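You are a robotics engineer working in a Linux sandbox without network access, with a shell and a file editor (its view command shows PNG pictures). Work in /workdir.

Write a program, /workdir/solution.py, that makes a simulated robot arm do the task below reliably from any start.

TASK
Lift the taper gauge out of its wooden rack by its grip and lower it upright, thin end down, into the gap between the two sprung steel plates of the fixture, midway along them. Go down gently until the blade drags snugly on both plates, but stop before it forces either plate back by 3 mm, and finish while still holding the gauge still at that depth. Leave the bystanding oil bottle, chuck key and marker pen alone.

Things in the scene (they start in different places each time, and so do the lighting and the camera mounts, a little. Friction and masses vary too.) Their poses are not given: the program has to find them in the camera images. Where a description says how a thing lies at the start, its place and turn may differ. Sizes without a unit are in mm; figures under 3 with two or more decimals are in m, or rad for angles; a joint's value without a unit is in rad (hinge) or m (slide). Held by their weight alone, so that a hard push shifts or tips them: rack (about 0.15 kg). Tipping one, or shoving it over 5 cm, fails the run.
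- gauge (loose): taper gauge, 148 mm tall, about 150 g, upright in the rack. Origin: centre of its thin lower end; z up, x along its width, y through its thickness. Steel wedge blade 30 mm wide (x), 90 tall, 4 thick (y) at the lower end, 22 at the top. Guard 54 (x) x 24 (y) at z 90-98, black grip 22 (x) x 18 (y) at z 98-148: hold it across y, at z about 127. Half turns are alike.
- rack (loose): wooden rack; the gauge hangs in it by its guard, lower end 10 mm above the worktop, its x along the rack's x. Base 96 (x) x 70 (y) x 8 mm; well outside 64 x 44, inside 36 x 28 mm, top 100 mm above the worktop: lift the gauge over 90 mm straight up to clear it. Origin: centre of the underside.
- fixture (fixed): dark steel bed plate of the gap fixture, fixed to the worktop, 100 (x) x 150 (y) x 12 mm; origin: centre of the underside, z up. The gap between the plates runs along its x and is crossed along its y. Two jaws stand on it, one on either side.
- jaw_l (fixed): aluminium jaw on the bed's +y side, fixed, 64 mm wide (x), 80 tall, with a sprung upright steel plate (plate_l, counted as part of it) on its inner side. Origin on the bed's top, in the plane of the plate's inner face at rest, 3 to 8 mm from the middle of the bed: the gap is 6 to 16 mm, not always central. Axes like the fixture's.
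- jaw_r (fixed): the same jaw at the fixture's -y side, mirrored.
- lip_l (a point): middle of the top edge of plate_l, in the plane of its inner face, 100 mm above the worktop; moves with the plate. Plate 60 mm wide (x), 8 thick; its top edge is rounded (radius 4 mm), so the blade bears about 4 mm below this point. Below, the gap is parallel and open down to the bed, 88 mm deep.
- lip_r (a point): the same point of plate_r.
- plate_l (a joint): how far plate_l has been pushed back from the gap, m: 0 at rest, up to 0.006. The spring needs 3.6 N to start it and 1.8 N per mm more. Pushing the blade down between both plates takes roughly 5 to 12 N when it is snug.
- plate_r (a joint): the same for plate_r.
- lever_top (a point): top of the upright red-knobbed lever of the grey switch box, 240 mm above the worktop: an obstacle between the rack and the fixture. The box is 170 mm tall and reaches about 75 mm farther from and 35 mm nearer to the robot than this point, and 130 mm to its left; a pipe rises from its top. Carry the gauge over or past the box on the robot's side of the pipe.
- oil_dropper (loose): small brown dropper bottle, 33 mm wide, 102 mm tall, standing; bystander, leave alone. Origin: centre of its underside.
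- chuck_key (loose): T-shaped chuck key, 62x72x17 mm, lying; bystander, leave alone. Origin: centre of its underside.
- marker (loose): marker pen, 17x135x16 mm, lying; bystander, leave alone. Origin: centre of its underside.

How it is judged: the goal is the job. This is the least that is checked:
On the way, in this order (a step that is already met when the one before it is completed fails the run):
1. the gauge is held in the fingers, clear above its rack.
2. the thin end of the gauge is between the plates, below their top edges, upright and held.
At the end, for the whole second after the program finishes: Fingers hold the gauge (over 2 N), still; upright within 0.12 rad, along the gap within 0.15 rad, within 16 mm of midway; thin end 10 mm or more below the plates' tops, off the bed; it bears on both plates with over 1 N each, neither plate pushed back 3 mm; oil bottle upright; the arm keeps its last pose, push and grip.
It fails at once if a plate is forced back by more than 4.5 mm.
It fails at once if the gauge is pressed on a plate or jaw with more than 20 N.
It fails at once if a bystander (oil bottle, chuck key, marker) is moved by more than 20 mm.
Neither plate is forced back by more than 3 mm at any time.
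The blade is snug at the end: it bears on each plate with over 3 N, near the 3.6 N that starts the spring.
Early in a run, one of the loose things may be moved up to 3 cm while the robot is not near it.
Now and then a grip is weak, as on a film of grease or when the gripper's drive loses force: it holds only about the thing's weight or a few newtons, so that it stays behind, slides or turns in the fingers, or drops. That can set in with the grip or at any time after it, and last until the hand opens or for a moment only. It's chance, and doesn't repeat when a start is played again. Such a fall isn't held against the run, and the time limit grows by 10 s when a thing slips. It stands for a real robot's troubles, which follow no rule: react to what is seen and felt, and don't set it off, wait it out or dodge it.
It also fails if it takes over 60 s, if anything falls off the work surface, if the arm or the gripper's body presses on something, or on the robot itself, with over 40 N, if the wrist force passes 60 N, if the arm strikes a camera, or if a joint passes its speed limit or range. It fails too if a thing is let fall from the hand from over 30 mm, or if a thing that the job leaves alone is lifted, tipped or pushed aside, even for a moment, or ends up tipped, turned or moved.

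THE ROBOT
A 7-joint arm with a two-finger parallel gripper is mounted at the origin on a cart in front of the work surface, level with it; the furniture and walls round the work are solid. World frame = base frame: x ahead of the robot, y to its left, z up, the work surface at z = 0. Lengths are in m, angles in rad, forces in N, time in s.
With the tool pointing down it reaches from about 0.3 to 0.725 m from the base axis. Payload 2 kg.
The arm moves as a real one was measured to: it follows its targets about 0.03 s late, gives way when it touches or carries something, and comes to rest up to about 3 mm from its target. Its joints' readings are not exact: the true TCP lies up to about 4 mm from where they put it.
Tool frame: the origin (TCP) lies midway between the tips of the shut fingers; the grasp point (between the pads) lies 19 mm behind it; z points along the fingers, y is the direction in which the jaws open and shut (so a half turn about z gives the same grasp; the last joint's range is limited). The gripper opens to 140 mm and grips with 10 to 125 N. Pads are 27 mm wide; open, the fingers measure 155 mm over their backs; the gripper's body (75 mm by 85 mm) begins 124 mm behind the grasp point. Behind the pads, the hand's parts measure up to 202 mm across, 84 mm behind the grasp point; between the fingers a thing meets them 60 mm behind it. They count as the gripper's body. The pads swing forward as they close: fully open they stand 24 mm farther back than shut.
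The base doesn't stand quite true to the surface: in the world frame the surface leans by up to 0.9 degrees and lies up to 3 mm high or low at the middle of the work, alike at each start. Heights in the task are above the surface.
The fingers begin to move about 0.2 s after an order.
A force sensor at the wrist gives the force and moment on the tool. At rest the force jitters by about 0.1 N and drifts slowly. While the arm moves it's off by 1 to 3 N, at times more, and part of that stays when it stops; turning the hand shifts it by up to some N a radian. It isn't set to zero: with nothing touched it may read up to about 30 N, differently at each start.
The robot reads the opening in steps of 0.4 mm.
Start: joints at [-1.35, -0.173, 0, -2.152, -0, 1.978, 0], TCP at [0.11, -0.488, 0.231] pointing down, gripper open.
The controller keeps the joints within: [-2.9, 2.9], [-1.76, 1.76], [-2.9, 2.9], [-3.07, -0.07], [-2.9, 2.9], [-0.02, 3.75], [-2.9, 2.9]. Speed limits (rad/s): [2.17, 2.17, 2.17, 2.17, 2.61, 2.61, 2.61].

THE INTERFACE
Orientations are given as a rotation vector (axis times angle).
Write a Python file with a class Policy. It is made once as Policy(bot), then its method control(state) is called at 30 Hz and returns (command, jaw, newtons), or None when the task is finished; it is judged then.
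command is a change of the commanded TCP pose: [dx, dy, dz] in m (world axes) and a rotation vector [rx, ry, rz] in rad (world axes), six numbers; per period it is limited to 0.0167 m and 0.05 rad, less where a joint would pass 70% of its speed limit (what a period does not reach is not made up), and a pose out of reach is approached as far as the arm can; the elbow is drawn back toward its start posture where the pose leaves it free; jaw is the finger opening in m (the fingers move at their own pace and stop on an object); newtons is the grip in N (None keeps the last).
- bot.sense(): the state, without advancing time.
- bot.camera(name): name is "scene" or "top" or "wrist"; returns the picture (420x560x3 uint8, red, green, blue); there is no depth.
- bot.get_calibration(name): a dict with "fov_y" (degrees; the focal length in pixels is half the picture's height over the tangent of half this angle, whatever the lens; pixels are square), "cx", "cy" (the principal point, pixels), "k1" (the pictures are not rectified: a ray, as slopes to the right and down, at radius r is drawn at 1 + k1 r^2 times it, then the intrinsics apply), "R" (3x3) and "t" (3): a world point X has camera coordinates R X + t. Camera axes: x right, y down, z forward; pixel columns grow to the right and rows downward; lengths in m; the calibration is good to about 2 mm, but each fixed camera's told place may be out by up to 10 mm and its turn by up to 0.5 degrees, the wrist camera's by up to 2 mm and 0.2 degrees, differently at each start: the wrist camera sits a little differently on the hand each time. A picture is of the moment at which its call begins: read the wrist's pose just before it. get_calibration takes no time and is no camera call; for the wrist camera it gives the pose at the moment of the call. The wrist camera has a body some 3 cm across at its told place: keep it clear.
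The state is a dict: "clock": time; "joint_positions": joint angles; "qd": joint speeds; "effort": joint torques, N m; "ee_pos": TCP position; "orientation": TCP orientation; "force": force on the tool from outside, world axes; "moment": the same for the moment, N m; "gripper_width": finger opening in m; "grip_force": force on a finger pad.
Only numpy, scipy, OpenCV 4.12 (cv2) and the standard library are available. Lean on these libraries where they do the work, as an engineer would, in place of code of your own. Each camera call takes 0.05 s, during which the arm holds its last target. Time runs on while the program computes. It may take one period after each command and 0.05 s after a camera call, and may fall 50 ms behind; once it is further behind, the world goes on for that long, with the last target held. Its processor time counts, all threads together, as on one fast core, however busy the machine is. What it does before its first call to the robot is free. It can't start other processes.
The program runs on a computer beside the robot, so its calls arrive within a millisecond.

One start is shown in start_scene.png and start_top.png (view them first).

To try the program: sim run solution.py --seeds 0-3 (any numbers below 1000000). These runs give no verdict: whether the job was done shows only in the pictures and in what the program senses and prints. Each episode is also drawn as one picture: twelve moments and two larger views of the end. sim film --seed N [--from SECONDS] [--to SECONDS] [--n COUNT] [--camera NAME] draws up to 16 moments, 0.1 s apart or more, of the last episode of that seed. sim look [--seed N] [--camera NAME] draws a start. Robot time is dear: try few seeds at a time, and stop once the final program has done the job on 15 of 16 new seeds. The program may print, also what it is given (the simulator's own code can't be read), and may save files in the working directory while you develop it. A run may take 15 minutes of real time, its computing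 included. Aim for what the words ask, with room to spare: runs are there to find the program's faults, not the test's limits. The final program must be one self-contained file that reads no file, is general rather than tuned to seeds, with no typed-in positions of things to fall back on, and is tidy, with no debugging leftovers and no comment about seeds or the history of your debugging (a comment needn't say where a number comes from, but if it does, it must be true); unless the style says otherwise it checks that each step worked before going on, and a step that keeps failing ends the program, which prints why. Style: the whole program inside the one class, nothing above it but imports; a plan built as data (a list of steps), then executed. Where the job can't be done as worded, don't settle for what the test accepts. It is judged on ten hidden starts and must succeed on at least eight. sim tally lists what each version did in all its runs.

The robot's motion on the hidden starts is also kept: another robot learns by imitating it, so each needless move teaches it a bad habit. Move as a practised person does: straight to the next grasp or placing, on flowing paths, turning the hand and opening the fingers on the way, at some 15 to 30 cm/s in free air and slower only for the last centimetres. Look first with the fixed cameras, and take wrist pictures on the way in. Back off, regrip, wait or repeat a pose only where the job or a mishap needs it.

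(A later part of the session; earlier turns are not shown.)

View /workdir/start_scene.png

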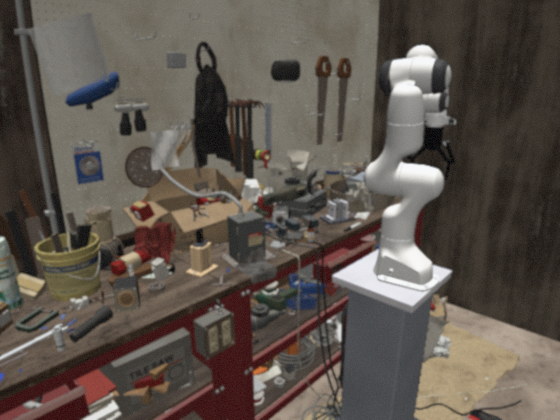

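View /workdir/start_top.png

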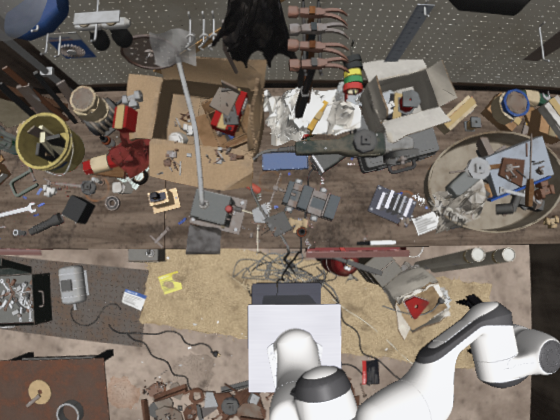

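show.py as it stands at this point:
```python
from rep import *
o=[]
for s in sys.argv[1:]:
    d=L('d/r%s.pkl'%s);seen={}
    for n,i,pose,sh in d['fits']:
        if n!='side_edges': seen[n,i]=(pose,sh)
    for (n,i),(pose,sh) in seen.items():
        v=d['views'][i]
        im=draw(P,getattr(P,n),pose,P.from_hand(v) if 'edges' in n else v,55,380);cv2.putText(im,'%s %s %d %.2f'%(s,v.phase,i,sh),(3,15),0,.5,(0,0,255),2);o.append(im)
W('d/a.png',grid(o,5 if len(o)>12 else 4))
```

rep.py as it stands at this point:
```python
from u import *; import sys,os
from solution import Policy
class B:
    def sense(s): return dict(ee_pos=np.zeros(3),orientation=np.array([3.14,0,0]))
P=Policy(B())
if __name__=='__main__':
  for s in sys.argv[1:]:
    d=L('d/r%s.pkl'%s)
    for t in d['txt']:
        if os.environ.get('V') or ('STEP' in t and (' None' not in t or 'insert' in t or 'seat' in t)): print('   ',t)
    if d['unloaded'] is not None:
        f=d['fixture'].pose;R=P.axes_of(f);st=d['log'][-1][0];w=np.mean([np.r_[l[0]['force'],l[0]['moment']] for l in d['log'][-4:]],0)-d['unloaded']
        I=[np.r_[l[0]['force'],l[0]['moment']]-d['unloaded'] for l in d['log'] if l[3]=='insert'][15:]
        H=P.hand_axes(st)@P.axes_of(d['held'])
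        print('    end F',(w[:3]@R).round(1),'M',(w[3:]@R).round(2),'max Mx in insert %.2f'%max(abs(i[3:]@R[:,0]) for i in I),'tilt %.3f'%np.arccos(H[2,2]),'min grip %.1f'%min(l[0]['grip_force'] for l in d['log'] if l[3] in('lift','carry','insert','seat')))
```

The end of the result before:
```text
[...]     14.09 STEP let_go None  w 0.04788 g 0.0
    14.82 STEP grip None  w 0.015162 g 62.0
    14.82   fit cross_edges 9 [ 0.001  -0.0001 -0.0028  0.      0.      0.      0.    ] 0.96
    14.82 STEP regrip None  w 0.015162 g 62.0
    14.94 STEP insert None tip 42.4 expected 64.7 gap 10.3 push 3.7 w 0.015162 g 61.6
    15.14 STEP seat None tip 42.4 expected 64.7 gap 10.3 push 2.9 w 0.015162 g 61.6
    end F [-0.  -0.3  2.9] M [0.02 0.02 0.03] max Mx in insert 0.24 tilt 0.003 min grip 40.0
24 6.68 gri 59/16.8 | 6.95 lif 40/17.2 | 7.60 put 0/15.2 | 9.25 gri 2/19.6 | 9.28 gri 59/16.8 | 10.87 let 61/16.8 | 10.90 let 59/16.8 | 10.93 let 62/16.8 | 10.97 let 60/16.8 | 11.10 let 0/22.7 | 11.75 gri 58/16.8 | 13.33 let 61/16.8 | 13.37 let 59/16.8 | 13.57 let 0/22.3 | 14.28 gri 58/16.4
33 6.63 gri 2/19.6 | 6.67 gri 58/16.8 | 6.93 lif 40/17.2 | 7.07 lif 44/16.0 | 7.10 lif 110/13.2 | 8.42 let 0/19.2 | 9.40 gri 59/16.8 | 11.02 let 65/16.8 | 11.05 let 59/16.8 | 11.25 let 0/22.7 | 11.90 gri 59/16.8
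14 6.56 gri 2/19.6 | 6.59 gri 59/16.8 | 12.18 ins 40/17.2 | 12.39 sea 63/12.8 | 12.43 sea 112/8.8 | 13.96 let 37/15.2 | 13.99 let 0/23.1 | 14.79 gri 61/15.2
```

```bash
cd /workdir; python3 show.py 24 14; python3 - <<'E'
from rep import *
d=L('d/r24.pkl')
for st,h,se,ph in d['log'][::3]:
    if 6.5<st['clock']<12: print('%.2f'%st['clock'],ph,(st['ee_pos']*1e3).round(1),(h[:3]*1e3).round(1),((se-h)[:3]*1e3).round(1),st['force'].round(1),st['gripper_width'])
o=[]
for s in (12,13,18,23):
    d=L('d/r%d.pkl'%s);f=d['fixture'].pose
    for v in (d['views'][7],d['views'][-1]):
        X,Y=np.mgrid[-.04:.0:.000125,-.05:.05:.000125]
        p=P.project(v,np.c_[X.ravel(),Y.ravel(),np.full(X.size,.095)]@P.axes_of(f).T+f[:3]).reshape(*X.shape,2).astype('f4')
        o.append(cv2.remap(v.picture,p[...,0],p[...,1],cv2.INTER_CUBIC))
W('d/b.png',grid(o,2))
E
```

View /workdir/d/a.png

View /workdir/d/b.png

```text
6.52 grip [522.6 440.8 112.9] [522.4 440.7 113.4] [ 0.3  2.2 -0. ] [ 2.9 -4.1  2.2] 0.049875
6.62 grip [522.7 440.8 113.1] [522.4 440.7 113.4] [ 0.3  2.2 -0. ] [ 3.5 -4.1  2.4] 0.027531
6.72 lift [522.1 441.4 113.4] [522.4 440.7 114.3] [ 0.3  2.2 -0. ] [ 3.3 -3.4  1. ] 0.016758
6.82 lift [522.4 440.6 112.9] [522.4 440.7 117.5] [ 0.3  2.2 -0. ] [ 3.3 -4.  -1. ] 0.016758
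6.92 lift [523.4 441.2 116.2] [522.4 440.7 125.7] [ 0.3  2.2 -0. ] [ 4.  -3.5 -0.8] 0.016758
7.02 lift [524.  441.9 127.1] [522.4 440.7 138.4] [ 0.3  2.2 -0. ] [ 2.9 -2.5  1.9] 0.0172
7.12 lift [523.7 441.8 144. ] [522.4 440.7 155.3] [ 0.3  2.2 -0. ] [ 3.  -3.7  2.8] 0.0172
7.22 lift [523.5 441.5 162.5] [522.4 440.7 177.8] [ 0.3  2.2 -0. ] [ 2.9 -4.3  2.8] 0.0172
7.37 lift [523.  441.3 187. ] [522.4 440.7 186.8] [ 0.3  2.2 -0. ] [ 3.  -4.2  3.6] 0.0172
7.47 put_back [522.5 440.7 189.2] [522.4 440.7 184.6] [ 0.2  2.1 -0.9] [ 3.2 -3.7  3.6] 0.0172
7.57 put_back [521.8 440.  183.1] [522.4 440.7 178.5] [ 0.3  2.3 -1.4] [ 2.8 -5.2  3.8] 0.0172
7.67 let_go [522.6 440.8 174.8] [522.4 440.7 176.4] [ 0.4  2.4 -1.4] [ 3.7 -3.8  1.6] 0.000798
7.77 let_go [523.  441.  172.4] [522.4 440.7 176.4] [ 0.4  2.4 -1.4] [ 3.3 -3.6  0.9] 0.0
7.87 let_go [523.4 441.6 174.8] [522.4 440.7 176.4] [ 0.4  2.4 -1.4] [ 2.9 -4.   3. ] 0.005985
7.97 let_go [523.5 441.7 175.6] [522.4 440.7 176.4] [ 0.4  2.4 -1.4] [ 3.4 -3.6  2.4] 0.030723
8.07 reach [523.3 441.4 175.1] [522.3 440.8 173.1] [ 0.4  2.4 -1.4] [ 3.6 -3.8  3. ] 0.049875
8.22 reach [522.  440.6 171.4] [522.2 441.1 165.1] [ 0.4  2.4 -1.4] [ 3.6 -4.   2.9] 0.049875
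8.32 reach [521.8 440.9 162.1] [521.9 441.4 152.7] [ 0.4  2.4 -1.4] [ 3.5 -4.7  3.1] 0.049875
8.42 reach [521.5 441.3 146.8] [521.6 441.7 140.2] [ 0.5  2.5 -1.6] [ 3.5 -4.9  1.2] 0.049875
8.52 reach [521.7 441.8 132.6] [521.4 441.8 130.4] [ 0.5  2.5 -0.8] [ 2.9 -3.5  0.9] 0.049875
8.62 reach [521.8 442.1 125.2] [521.2 441.9 122.8] [ 0.4  2.4 -0. ] [ 3.3 -3.   1.4] 0.049875
8.72 reach [521.2 441.9 121.3] [521.1 442.  116.8] [ 0.3  2.4 -0.1] [ 3.3 -3.4  2.5] 0.049875
8.82 reach [520.7 441.9 116. ] [521.  442.1 113.5] [ 0.4  2.4 -0.5] [ 4.  -4.3  2.6] 0.049875
8.92 grip [521.  442.2 111.3] [520.9 442.1 111.9] [ 0.4  2.4 -0.5] [ 3.1 -3.7  1.3] 0.049875
9.02 grip [521.4 442.3 110.5] [520.9 442.1 111.9] [ 0.4  2.4 -0.5] [ 3.4 -3.8  2.1] 0.049875
9.12 grip [521.5 442.5 111.2] [520.9 442.1 111.9] [ 0.4  2.4 -0.5] [ 3.5 -3.3  2.5] 0.049875
9.22 grip [521.5 442.6 111.3] [520.9 442.1 111.9] [ 0.4  2.4 -0.5] [ 3.4 -3.6  2.2] 0.027531
9.32 lift [522.3 442.2 111.8] [520.9 442.1 112.8] [ 0.4  2.4 -0.5] [ 4.  -3.2  0.6] 0.016758
9.42 lift [521.8 442.4 111.5] [520.9 442.1 115.9] [ 0.4  2.4 -0.5] [ 3.  -3.4  0.1] 0.016758
9.52 lift [521.9 443.1 114.2] [520.9 442.1 124.2] [ 0.4  2.4 -0.5] [ 3.3 -3.4 -1. ] 0.016758
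9.62 lift [522.3 443.2 123.9] [520.9 442.1 136.9] [ 0.4  2.4 -0.5] [ 3.9 -4.1 -1. ] 0.016758
9.72 lift [522.4 443.1 140.1] [520.9 442.1 153.8] [ 0.4  2.4 -0.5] [ 2.9 -5.5  0.7] 0.016758
9.82 lift [522.2 442.9 159.2] [520.9 442.1 176.3] [ 0.4  2.4 -0.5] [ 4.7 -4.6  0.2] 0.016758
9.97 lift [521.4 442.7 184.1] [520.9 442.1 185.3] [ 0.4  2.4 -0.5] [ 3.9 -2.5  2.5] 0.016758
10.07 put_back [521.  442.2 186.3] [520.9 442.1 182.6] [ 0.4  2.4 -0.5] [ 3.7 -3.9  1.8] 0.016758
10.17 put_back [520.3 441.4 180.5] [520.9 442.1 176.3] [ 0.4  2.4 -0.5] [ 2.9 -3.1  0.3] 0.016758
10.27 put_back [520.9 442.  171.9] [520.9 442.1 165.1] [ 0.4  2.4 -0.5] [ 2.9 -2.8  1.1] 0.016758
10.37 put_back [520.5 441.8 159.6] [520.9 442.1 150.2] [ 0.4  2.4 -0.5] [ 2.7 -3.8  0.7] 0.016758
10.47 put_back [520.3 441.6 143.5] [520.9 442.1 136.8] [ 0.5  2.5 -0.4] [ 3.1 -3.7 -1. ] 0.016758
10.57 put_back [520.9 442.  129. ] [520.9 442.1 126.3] [0.6 2.6 0.4] [ 3.  -4.4 -0.8] 0.016758
10.67 put_back [521.3 442.2 120.8] [520.9 442.1 118. ] [0.5 2.6 1.1] [ 3.2 -3.4 -0.8] 0.016758
10.77 put_back [520.9 442.1 116.1] [520.9 442.1 111.6] [0.5 2.6 1.1] [ 3.7 -3.4  0.8] 0.016758
10.87 let_go [520.8 442.1 111.1] [520.9 442.1 108. ] [0.6 2.6 0.8] [-1.1 -9.5 17.5] 0.016758
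10.97 let_go [521.3 442.6 111.1] [520.9 442.1 108. ] [0.6 2.6 0.8] [ 3.6 -3.6  5.7] 0.016758
11.07 let_go [521.4 442.7 111.1] [520.9 442.1 108. ] [0.6 2.6 0.8] [ 2.5 -4.5  6.1] 0.016758
11.17 let_go [521.1 442.2 109.7] [520.9 442.1 108. ] [0.6 2.6 0.8] [ 3.5 -3.7  2.2] 0.039102
11.32 reach [521.3 442.7 109.5] [520.6 442.4 111.7] [0.5 2.5 0.7] [ 3.3 -4.1  1.3] 0.049875
11.42 grip [521.8 443.6 112. ] [520.6 442.4 112.4] [0.4 2.5 0.8] [ 3.1 -3.2  1.8] 0.049875
11.52 grip [521.5 443.4 113.8] [520.6 442.4 112.4] [0.4 2.5 0.8] [ 3.3 -3.8  3.2] 0.049875
11.62 grip [521.4 443.1 113.5] [520.6 442.4 112.4] [0.4 2.5 0.8] [ 3.3 -3.8  2.1] 0.04389
11.72 grip [521.4 443.1 113.5] [520.6 442.4 112.4] [0.4 2.5 0.8] [ 3.5 -3.4  2.2] 0.019152
11.82 lift [521.3 443.2 113.8] [520.6 442.4 114.2] [0.4 2.5 0.8] [ 3.4 -4.5  1.5] 0.016758
11.92 lift [521.3 443.1 114. ] [520.6 442.4 118.7] [0.4 2.5 0.8] [ 3.8 -3.9 -0.3] 0.016758
```

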